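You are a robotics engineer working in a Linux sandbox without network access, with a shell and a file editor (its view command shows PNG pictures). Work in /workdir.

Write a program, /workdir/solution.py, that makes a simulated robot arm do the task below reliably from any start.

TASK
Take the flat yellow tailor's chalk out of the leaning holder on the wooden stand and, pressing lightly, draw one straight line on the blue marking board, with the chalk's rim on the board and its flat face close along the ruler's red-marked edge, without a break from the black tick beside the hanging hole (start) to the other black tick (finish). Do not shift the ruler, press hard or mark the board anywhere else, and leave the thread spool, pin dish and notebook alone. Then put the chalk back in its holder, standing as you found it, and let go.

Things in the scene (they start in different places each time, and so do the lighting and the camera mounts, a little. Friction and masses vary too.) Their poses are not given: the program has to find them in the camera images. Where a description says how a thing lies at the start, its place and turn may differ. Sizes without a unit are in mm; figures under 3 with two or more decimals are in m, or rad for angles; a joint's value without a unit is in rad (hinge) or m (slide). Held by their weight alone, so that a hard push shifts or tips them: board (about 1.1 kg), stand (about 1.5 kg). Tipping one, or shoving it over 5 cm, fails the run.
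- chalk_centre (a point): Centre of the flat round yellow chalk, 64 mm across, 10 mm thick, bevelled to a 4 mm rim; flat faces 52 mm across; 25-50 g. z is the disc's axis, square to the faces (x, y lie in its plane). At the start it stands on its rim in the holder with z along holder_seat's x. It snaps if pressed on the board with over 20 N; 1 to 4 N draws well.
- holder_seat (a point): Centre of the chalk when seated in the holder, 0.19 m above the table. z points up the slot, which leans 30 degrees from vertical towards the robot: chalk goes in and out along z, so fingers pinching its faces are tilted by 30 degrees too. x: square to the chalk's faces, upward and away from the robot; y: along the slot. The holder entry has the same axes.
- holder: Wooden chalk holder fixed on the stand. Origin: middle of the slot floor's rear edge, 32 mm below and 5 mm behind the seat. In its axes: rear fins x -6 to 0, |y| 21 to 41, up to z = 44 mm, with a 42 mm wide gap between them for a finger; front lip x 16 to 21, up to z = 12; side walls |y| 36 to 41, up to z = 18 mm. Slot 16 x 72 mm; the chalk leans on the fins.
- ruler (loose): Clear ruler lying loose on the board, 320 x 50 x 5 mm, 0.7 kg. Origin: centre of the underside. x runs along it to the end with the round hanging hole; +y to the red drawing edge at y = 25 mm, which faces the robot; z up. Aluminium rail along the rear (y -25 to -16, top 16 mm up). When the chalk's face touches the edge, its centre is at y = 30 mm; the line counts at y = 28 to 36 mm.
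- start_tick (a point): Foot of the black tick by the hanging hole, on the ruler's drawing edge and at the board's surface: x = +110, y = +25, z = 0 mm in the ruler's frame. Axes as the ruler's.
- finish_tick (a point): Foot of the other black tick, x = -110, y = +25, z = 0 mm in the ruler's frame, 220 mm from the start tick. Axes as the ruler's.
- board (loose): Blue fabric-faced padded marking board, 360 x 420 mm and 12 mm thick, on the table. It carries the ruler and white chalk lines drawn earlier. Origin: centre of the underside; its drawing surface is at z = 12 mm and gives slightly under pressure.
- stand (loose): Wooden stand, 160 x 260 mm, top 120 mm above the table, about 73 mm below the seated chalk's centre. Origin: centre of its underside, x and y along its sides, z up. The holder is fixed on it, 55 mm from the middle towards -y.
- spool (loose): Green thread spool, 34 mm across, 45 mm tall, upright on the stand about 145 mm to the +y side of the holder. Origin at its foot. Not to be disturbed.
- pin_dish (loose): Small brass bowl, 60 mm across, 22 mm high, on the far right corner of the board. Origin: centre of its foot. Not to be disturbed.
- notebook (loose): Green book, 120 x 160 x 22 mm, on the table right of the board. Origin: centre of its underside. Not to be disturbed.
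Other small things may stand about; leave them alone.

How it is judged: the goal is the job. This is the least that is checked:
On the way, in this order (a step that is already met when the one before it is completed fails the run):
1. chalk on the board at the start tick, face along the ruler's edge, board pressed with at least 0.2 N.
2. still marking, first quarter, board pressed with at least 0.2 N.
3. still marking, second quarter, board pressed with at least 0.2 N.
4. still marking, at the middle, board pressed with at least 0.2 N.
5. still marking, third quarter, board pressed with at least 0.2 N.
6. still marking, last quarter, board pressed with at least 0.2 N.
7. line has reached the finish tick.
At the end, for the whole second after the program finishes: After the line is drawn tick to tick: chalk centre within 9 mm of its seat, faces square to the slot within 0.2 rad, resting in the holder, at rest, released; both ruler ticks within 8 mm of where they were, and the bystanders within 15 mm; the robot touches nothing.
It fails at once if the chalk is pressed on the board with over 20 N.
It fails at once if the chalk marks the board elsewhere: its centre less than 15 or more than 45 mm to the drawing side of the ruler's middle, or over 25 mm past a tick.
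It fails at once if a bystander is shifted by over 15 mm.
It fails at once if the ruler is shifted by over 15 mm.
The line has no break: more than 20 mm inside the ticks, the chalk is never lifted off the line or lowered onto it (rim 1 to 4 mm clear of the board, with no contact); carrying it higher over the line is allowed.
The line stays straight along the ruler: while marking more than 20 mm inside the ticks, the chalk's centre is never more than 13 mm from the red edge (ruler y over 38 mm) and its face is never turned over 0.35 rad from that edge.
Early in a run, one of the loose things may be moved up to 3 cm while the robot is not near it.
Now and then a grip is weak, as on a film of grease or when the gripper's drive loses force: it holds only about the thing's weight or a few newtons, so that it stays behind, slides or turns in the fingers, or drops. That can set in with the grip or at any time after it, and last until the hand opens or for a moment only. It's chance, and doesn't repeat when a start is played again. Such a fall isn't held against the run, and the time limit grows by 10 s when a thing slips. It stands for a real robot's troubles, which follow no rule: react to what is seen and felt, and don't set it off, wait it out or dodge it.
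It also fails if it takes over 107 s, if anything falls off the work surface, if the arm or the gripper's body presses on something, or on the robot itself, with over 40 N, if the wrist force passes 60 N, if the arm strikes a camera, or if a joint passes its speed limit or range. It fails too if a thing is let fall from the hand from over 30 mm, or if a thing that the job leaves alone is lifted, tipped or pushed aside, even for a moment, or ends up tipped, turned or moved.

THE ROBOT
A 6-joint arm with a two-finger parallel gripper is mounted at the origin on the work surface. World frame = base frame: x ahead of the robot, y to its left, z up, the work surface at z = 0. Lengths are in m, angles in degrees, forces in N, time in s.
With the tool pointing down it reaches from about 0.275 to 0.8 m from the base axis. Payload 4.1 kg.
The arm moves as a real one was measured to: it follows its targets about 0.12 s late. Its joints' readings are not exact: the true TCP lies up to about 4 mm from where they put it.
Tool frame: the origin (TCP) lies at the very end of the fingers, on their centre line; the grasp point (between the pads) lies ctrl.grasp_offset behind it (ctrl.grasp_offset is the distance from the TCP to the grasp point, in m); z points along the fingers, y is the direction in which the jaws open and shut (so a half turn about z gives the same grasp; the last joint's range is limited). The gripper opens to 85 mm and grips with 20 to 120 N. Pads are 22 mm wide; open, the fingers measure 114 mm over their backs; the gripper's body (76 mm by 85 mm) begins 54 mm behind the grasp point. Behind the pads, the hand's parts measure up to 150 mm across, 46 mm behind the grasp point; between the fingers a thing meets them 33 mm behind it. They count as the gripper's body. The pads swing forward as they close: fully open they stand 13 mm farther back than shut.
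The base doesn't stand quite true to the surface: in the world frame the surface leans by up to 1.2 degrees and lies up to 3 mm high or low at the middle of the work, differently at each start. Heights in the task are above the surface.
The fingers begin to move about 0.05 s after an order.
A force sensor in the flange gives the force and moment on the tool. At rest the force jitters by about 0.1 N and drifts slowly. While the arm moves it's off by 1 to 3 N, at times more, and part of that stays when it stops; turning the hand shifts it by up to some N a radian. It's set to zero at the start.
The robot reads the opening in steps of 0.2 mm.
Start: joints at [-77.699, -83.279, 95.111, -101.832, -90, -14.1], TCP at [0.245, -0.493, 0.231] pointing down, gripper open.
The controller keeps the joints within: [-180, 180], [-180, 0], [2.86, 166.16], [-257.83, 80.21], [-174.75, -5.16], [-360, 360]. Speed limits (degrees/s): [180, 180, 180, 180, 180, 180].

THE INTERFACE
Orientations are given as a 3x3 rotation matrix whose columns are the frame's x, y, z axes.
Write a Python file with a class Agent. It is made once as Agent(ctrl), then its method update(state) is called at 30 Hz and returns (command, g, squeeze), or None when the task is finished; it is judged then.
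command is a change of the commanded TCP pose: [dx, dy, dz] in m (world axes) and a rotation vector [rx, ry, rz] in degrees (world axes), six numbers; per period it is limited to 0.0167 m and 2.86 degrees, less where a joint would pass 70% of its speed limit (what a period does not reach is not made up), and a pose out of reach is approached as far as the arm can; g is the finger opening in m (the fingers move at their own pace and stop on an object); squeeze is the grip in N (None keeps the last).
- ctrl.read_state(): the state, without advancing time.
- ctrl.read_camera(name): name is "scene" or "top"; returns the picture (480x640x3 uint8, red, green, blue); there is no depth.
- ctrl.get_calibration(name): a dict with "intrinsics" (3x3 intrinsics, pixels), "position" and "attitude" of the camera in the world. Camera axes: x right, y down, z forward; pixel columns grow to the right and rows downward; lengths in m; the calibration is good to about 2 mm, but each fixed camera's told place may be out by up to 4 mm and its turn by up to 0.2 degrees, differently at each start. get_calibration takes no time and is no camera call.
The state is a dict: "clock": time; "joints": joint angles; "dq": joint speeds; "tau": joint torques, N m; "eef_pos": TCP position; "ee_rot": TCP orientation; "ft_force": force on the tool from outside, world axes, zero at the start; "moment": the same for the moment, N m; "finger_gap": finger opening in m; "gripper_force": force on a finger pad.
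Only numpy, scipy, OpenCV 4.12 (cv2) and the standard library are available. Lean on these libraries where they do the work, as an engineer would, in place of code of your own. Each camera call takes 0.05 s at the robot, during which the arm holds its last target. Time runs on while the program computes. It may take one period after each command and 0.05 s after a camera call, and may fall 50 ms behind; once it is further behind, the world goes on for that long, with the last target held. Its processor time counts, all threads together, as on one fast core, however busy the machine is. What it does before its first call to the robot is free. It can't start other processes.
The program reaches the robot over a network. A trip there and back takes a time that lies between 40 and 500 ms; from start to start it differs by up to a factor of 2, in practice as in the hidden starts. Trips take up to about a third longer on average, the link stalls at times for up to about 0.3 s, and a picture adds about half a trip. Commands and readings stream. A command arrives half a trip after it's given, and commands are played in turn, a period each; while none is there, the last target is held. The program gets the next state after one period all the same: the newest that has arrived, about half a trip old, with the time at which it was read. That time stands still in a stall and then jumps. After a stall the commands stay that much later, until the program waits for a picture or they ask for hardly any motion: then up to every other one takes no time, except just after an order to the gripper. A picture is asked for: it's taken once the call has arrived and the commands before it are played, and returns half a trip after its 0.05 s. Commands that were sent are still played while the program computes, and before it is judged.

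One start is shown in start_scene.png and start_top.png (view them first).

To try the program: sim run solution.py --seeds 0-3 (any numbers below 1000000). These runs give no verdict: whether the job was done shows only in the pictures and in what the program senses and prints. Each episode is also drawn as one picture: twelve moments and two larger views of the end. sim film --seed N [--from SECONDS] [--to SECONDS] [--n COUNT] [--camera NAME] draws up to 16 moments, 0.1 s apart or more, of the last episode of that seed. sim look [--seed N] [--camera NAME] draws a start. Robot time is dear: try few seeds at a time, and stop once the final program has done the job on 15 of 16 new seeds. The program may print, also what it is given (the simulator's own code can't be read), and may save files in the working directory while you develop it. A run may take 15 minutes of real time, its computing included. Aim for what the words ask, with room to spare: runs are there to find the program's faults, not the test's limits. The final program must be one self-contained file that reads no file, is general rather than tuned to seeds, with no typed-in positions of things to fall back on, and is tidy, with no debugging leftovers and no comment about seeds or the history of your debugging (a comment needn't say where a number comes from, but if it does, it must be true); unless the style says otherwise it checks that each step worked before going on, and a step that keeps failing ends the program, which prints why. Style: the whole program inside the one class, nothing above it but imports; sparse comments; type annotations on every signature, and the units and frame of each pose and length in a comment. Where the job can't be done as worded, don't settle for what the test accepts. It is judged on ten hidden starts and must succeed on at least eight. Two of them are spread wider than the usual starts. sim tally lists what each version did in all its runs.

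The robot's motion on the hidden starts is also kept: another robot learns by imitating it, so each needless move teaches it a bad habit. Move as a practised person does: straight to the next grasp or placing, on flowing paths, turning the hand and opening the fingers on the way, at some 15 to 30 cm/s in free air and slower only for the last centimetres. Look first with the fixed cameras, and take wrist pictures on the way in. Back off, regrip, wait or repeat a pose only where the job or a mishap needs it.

View /workdir/start_scene.png

View /workdir/start_top.png

```bash
cd /workdir; ls -la; sim --help; sim run --help; sim look --help; sim film --help; nproc; python3 -V
```

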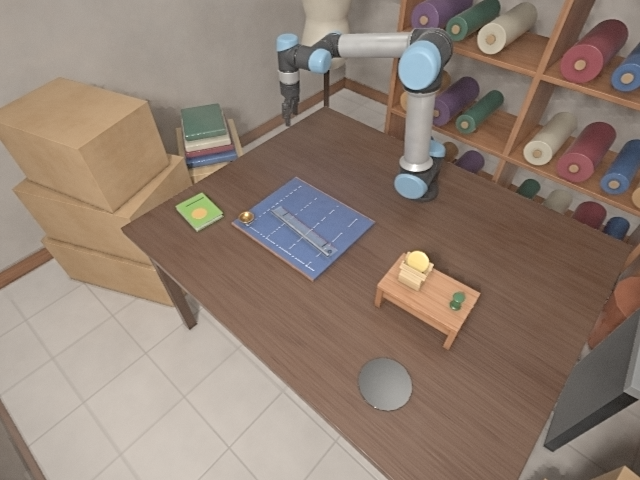

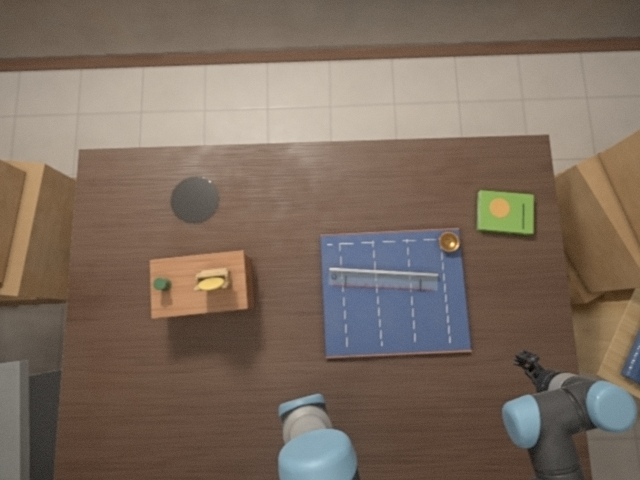

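```text
total 780
drwxr-xr-x  3 agent agent   4096 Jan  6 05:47 .
drwxr-xr-x 23 root  root    4096 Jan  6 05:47 ..
drwxr-xr-x  2 agent agent   4096 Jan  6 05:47 pics
-rw-r--r--  1 agent agent 405084 Jan  1  1970 start_scene.png
-rw-r--r--  1 agent agent 378467 Jan  1  1970 start_top.png
usage: sim [-h] {run,look,film,tally} ...

positional arguments:
  {run,look,film,tally}

options:
  -h, --help            show this help message and exit
usage: sim run [-h] [--seeds SEEDS] [--film] program

positional arguments:
  program

options:
  -h, --help     show this help message and exit
  --seeds SEEDS
  --film
usage: sim look [-h] [--seed SEED] [--camera CAMERA]

options:
  -h, --help       show this help message and exit
  --seed SEED
  --camera CAMERA
usage: sim film [-h] [--seed SEED] [--from START] [--to STOP] [--n N]
                [--camera CAMERA]

options:
  -h, --help       show this help message and exit
  --seed SEED
  --from START
  --to STOP
  --n N
  --camera CAMERA
4
Python 3.13.15
```

```bash
cd /workdir; mkdir -p data; cat > grab.py <<'E'
import numpy as np, cv2, pickle, time, os
class Agent:
    def __init__(s, ctrl):
        s.c=ctrl; s.n=0
        print(ctrl.grasp_offset, [a for a in dir(ctrl) if not a.startswith('_')])
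        d={}
        print(ctrl.read_state())
        for n in ('scene','top'):
            d[n]=[ctrl.read_camera(n) for _ in range(2)]
            d[n+'_cal']=ctrl.get_calibration(n)
            print(d[n+'_cal'], ctrl.read_state()['clock'])
        k=len(os.listdir('/workdir/data'))
        pickle.dump(d,open('/workdir/data/g%d_%d.pkl'%(k,time.time()*1000%1e7),'wb'))
    def update(s, st):
        s.n+=1
        print(st['clock'], st['ft_force'])
        if s.n>5: return None
        return np.zeros(6),0.085,None
E
sim run grab.py --seeds 0-1; ls data pics
```

```text
seed 0: ran (2.8 s)
  peaks (forces smoothed over 0.04 s; joint_speed as a share of its limit): {'wrist_N': 0.02, 'joint_speed': 0.0}
  printed:
    0.0187 ['IKError', 'get_calibration', 'grasp_offset', 'read_camera', 'read_state']
    {'clock': 0.0, 'joints': array([ -77.69926496,  -83.27941552,   95.11145236, -101.83155975,
            -90.00021046,  -14.10163725]), 'dq': array([ 0.09672661, -0.05400845, -0.17604595, -0.1178193 , -0.16625262,
           -0.00663438]), 'tau': array([-2.17786509e-01, -2.74251656e+01, -2.27721988e+01, -2.54178451e+00,
            6.33072890e-03,  2.37942212e-03]), 'eef_pos': array([ 0.24456104, -0.49261255,  0.23130186]), 'ee_rot': array([[ 4.44672265e-01, -8.95693350e-01, -5.36284346e-06],
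           [-8.95693350e-01, -4.44672265e-01,  7.35308500e-06],
           [-8.97081708e-06,  1.53375025e-06, -1.00000000e+00]]), 'ft_force': array([0., 0., 0.]), 'moment': array([-4.48906884e-05, -6.31626328e-04,  3.82077335e-04]), 'gripper_force': 0.0, 'finger_gap': 0.0854}
    {'intrinsics': array([[395.81791918,   0.        , 318.13507203],
           [  0.        , 395.81791918, 240.35653385],
           [  0.        ,   0.        ,   1.        ]]), 'position': array([1.20185967, 0.52559539, 1.11399506]), 'attitude': array([[-0.67316446,  0.55582383, -0.48775966],
           [ 0.73933893,  0.51931957, -0.42858503],
           [ 0.01508536, -0.64912791, -0.76052967]])} 0.575
    {'intrinsics': array([[429.04394   ,   0.        , 323.93675442],
           [  0.        , 429.04394   , 243.66329555],
           [  0.        ,   0.        ,   1.        ]]), 'position': array([ 0.40627791, -0.05635906,  1.26314157]), 'attitude': array([[-0.00589624, -0.98792286,  0.1548343 ],
           [-0.99994131,  0.00723232,  0.00806722],
           [-0.0090896 , -0.15477765, -0.98790752]])} 1.15
    1.15 [ 0.05368569 -0.00823351 -0.07558238]
    1.1667 [-0.03117182  0.15633933 -0.17345829]
    1.2167 [-0.01983024  0.03439263 -0.02759549]
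    1.2417 [-0.06480232  0.06070914 -0.005476  ]
    1.2833 [ 0.18163257 -0.12950104 -0.01260622]
    1.3167 [ 0.02217654 -0.06866626 -0.15478504]
seed 1: ran (3.06 s)
  peaks (forces smoothed over 0.04 s; joint_speed as a share of its limit): {'wrist_N': 0.02, 'joint_speed': 0.0}
  printed:
    0.0187 ['IKError', 'get_calibration', 'grasp_offset', 'read_camera', 'read_state']
    {'clock': 0.0, 'joints': array([ -77.69857741,  -83.27941552,   95.11076481, -101.83224729,
            -90.00021046,  -14.10026216]), 'dq': array([-0.0403385 ,  0.04249701, -0.17892321,  0.00241069,  0.19507588,
            0.14321931]), 'tau': array([ 4.35944073e-01, -2.77657244e+01, -2.27184355e+01, -2.52656326e+00,
            4.28768372e-02,  5.53441750e-03]), 'eef_pos': array([ 0.24456855, -0.49261697,  0.23130886]), 'ee_rot': array([[ 4.44661517e-01, -8.95698686e-01, -2.49620210e-07],
           [-8.95698686e-01, -4.44661517e-01, -1.60959462e-05],
           [ 1.43061213e-05,  7.38083234e-06, -1.00000000e+00]]), 'ft_force': array([0., 0., 0.]), 'moment': array([0.00732091, 0.00488032, 0.0027586 ]), 'gripper_force': 0.0, 'finger_gap': 0.0854}
    {'intrinsics': array([[395.81791918,   0.        , 318.13507203],
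           [  0.        , 395.81791918, 240.35653385],
           [  0.        ,   0.        ,   1.        ]]), 'position': array([1.22142881, 0.5148737 , 1.059062  ]), 'attitude': array([[-0.65120759,  0.5573878 , -0.51502186],
           [ 0.75875394,  0.49149756, -0.42746066],
           [ 0.01487063, -0.66914049, -0.74298713]])} 0.6167
    {'intrinsics': array([[429.04394   ,   0.        , 323.93675442],
           [  0.        , 429.04394   , 243.66329555],
           [  0.        ,   0.        ,   1.        ]]), 'position': array([ 0.41121497, -0.03138895,  1.2866566 ]), 'attitude': array([[-2.03487386e-02, -9.89033811e-01,  1.46280720e-01],
           [-9.99792939e-01,  2.01420542e-02, -2.89410988e-03],
           [-8.40216625e-05, -1.46309322e-01, -9.89238887e-01]])} 1.35
    1.35 [ 0.05532186 -0.20461237 -0.03754694]
    1.4 [-0.09783677 -0.0760794   0.24373829]
    1.4333 [ 0.29758278  0.08360701 -0.1310141 ]
    1.4667 [0.12178474 0.15364009 0.08972513]
    1.4667 [0.12178474 0.15364009 0.08972513]
    1.525 [ 0.13823831 -0.01965778  0.0244006 ]
seed 0 drawn, picture: /workdir/pics/film_2_0.png
seed 1 drawn, picture: /workdir/pics/film_2_1.png
2 run
data:
g0_4448144.pkl
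g1_4448485.pkl

pics:
film_2_0.png
film_2_1.png
```

```bash
cd /workdir; sim look --seed 2; sim look --seed 2 --camera top; ls pics; cat > v.py <<'E'
import pickle,cv2,glob,numpy as np
def proj(c,P):
    q=(np.atleast_2d(P)-c['position'])@c['attitude']; q=q@c['intrinsics'].T; return q[:,:2]/q[:,2:]
d=pickle.load(open(sorted(glob.glob('data/g*'))[0],'rb'))
def crop(im,x,y,w,h,s): return cv2.resize(im[y:y+h,x:x+w],None,fx=s,fy=s,interpolation=cv2.INTER_CUBIC)[...,::-1]
cv2.imwrite('a.png',np.vstack([crop(d['top'][0],310,220,170,140,7)]))
cv2.imwrite('b.png',np.vstack([crop(d['scene'][0],225,170,170,120,7)]))
cv2.imwrite('c.png',np.hstack([crop(d['top'][0],170,240,90,90,8),crop(d['scene'][0],370,230,90,90,8)]))
E
python3 v.py
```

View /workdir/a.png

View /workdir/b.png

View /workdir/c.png

View /workdir/pics/film_2_0.png

```text
picture: /workdir/pics/look_1.png
picture: /workdir/pics/look_2.png
film_2_0.png
film_2_1.png
look_1.png
look_2.png
```

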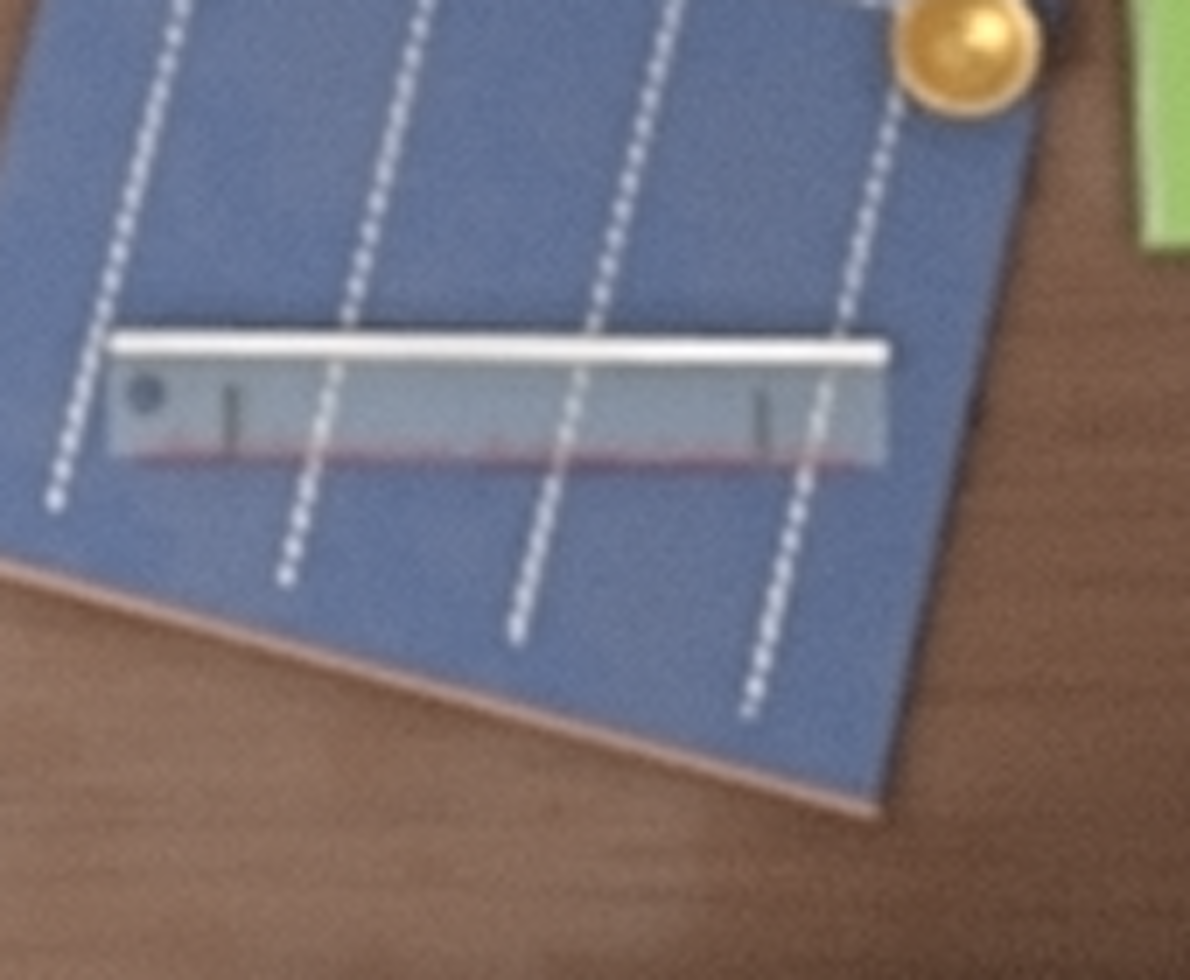

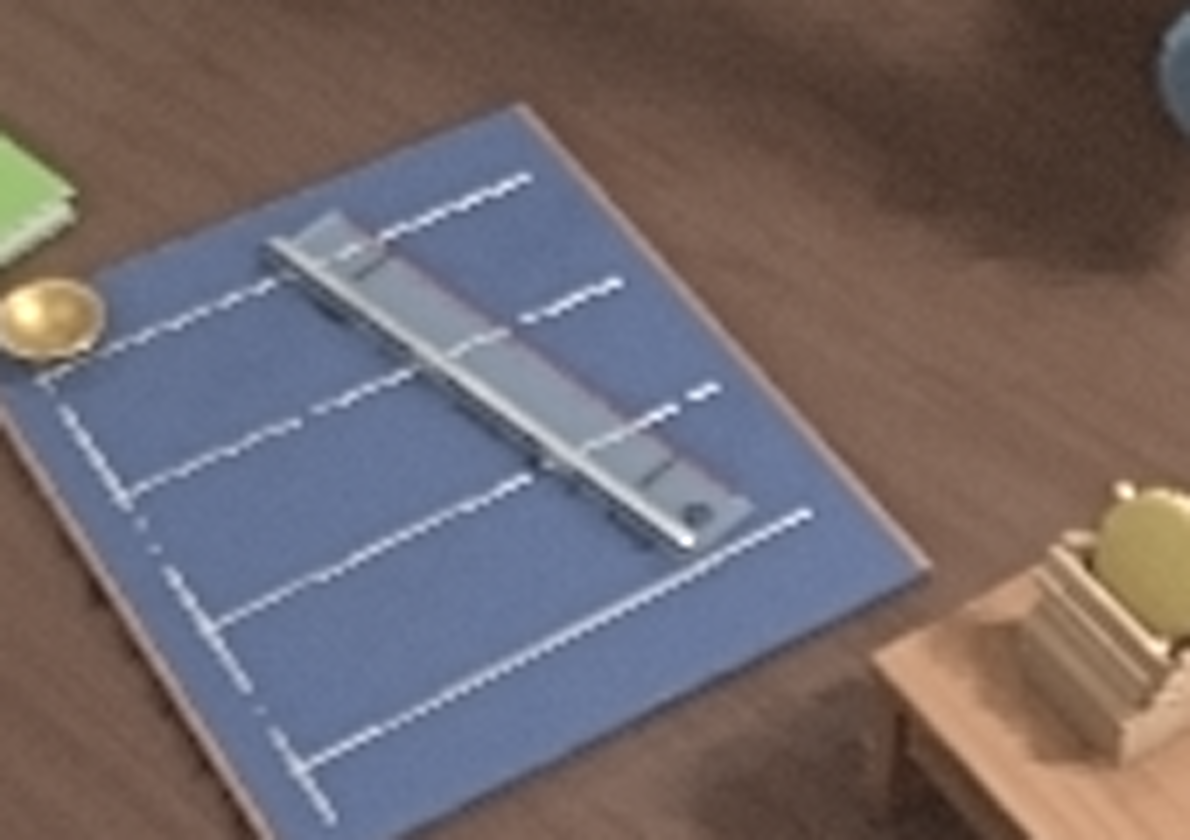

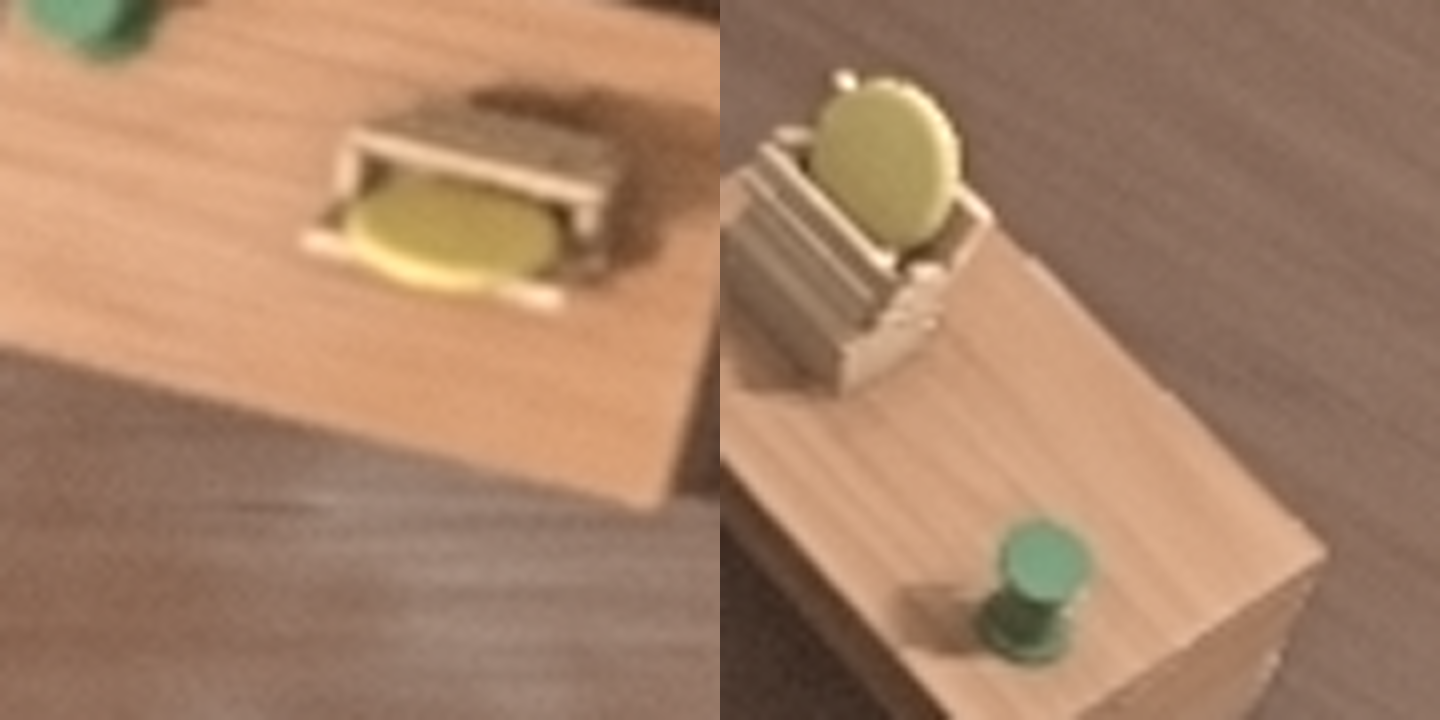

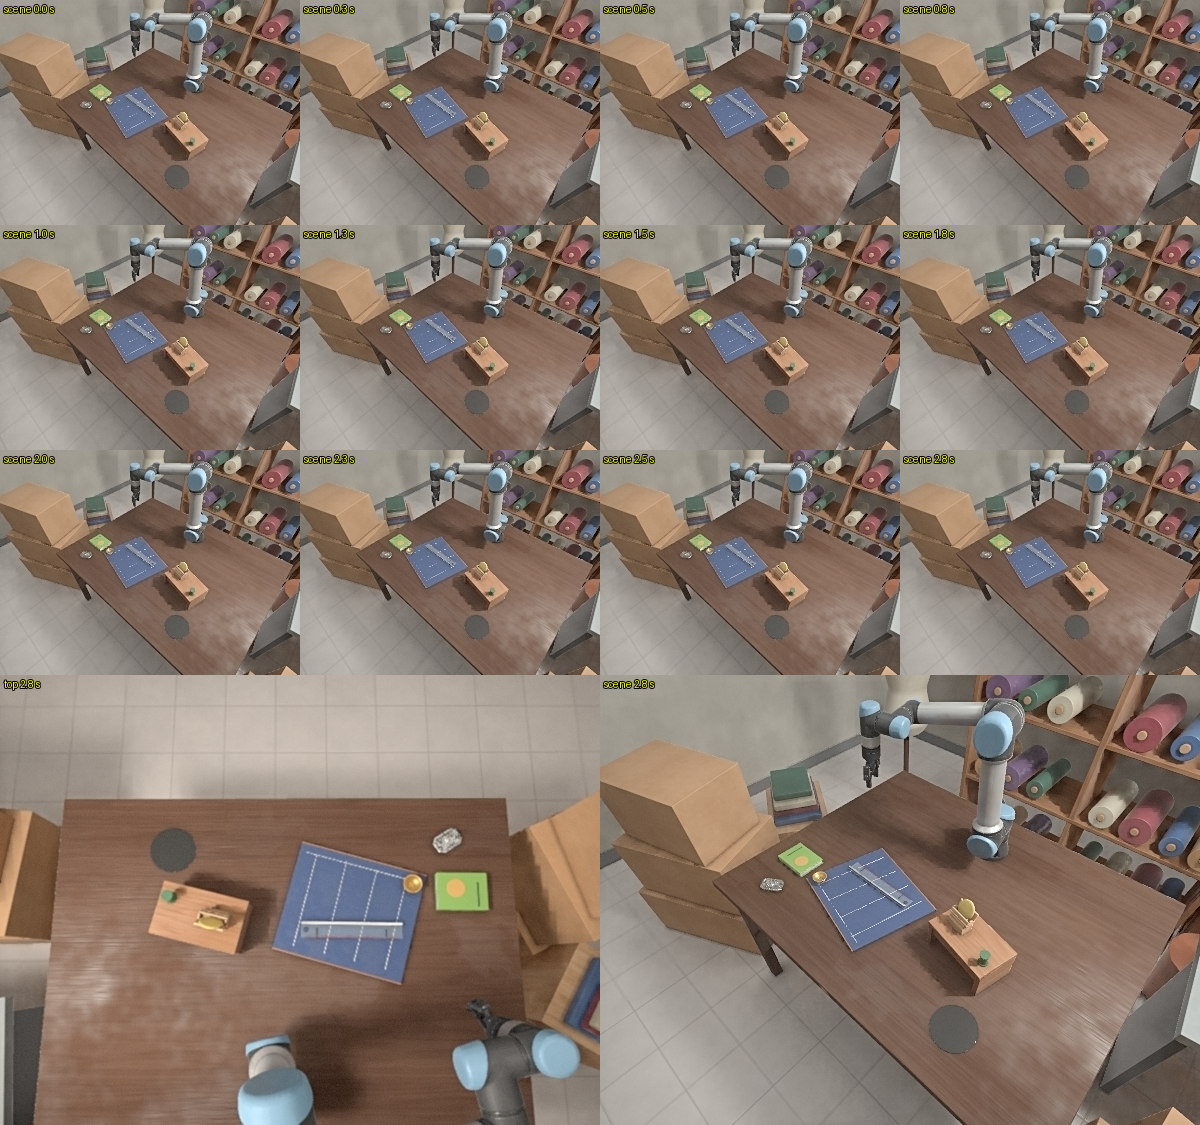

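```bash
cd /workdir; cat > grab.py <<'E'
import numpy as np, pickle, time, os
class Agent:
    def __init__(s, ctrl):
        d={}
        for n in ('scene','top'):
            d[n]=[ctrl.read_camera(n)]
            d[n+'_cal']=ctrl.get_calibration(n)
        print(ctrl.read_state()['clock'], d['top_cal']['position'], d['scene_cal']['position'])
        pickle.dump(d,open('/workdir/data/g_%06d.pkl'%(abs(d['top_cal']['position'][0]*1e8)%1e6),'wb'))
    def update(s, st):
        return None
E
sim run grab.py --seeds 2-15 | grep -v -e peaks -e printed -e drawn; cat > m.py <<'E'
import pickle,cv2,glob,numpy as np
D=[pickle.load(open(f,'rb')) for f in sorted(glob.glob('data/g*'))]
for n,(y,x) in (('top',(130,100)),('scene',(130,130))):
    T=[d[n][0][y:y+280,x:x+450,::-1] for d in D]
    cv2.imwrite(n+'_all.png',np.vstack([np.hstack(T[i:i+4]) for i in range(0,16,4)]))
E
python3 m.py
```

View /workdir/top_all.png

View /workdir/scene_all.png

```text
seed 2: ran (2.09 s)
    0.675 [ 0.39490251 -0.03323926  1.28742947] [1.21695254 0.52867296 1.10164557]
seed 3: ran (2.06 s)
    0.6583 [ 0.38824465 -0.03888719  1.28177893] [1.19813319 0.52027774 1.10754435]
seed 4: ran (1.85 s)
    0.4833 [ 0.40720415 -0.0402882   1.29091248] [1.22967152 0.55605756 1.0857951 ]
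seed 5: ran (1.9 s)
    0.5167 [ 0.40112276 -0.04278762  1.27315442] [1.20735845 0.50491046 1.10177672]
seed 6: ran (2.02 s)
    0.6167 [ 0.44661412 -0.05179488  1.27914785] [1.21856892 0.52493452 1.09385381]
seed 7: ran (1.84 s)
    0.4667 [ 0.37765817 -0.06115504  1.26545206] [1.18423231 0.50336878 1.08463079]
seed 8: ran (2.06 s)
    0.6583 [ 0.42914507 -0.02060902  1.27935109] [1.23970404 0.53706109 1.06201807]
seed 9: ran (2.18 s)
    0.725 [ 0.41618683 -0.02444098  1.28840919] [1.22463997 0.55156187 1.06536535]
seed 10: ran (2.17 s)
    0.725 [ 0.44409093 -0.04829802  1.29532528] [1.21980461 0.53287325 1.08730444]
seed 11: ran (1.88 s)
    0.5083 [ 0.38779298 -0.03146129  1.2888449 ] [1.18808314 0.56100077 1.09000849]
seed 12: ran (1.91 s)
    0.5083 [ 0.39255004 -0.01141543  1.27418066] [1.19320241 0.55250834 1.10743516]
seed 13: ran (2.01 s)
    0.6083 [ 0.43983924 -0.0427644   1.28967463] [1.24019105 0.53003415 1.09037846]
seed 14: ran (1.82 s)
    0.45 [ 0.40941474 -0.02445704  1.27809043] [1.21077964 0.53422503 1.08725922]
seed 15: ran (1.9 s)
    0.525 [ 0.39149273 -0.04731947  1.28382425] [1.20020734 0.49634565 1.08695309]
14 run
```

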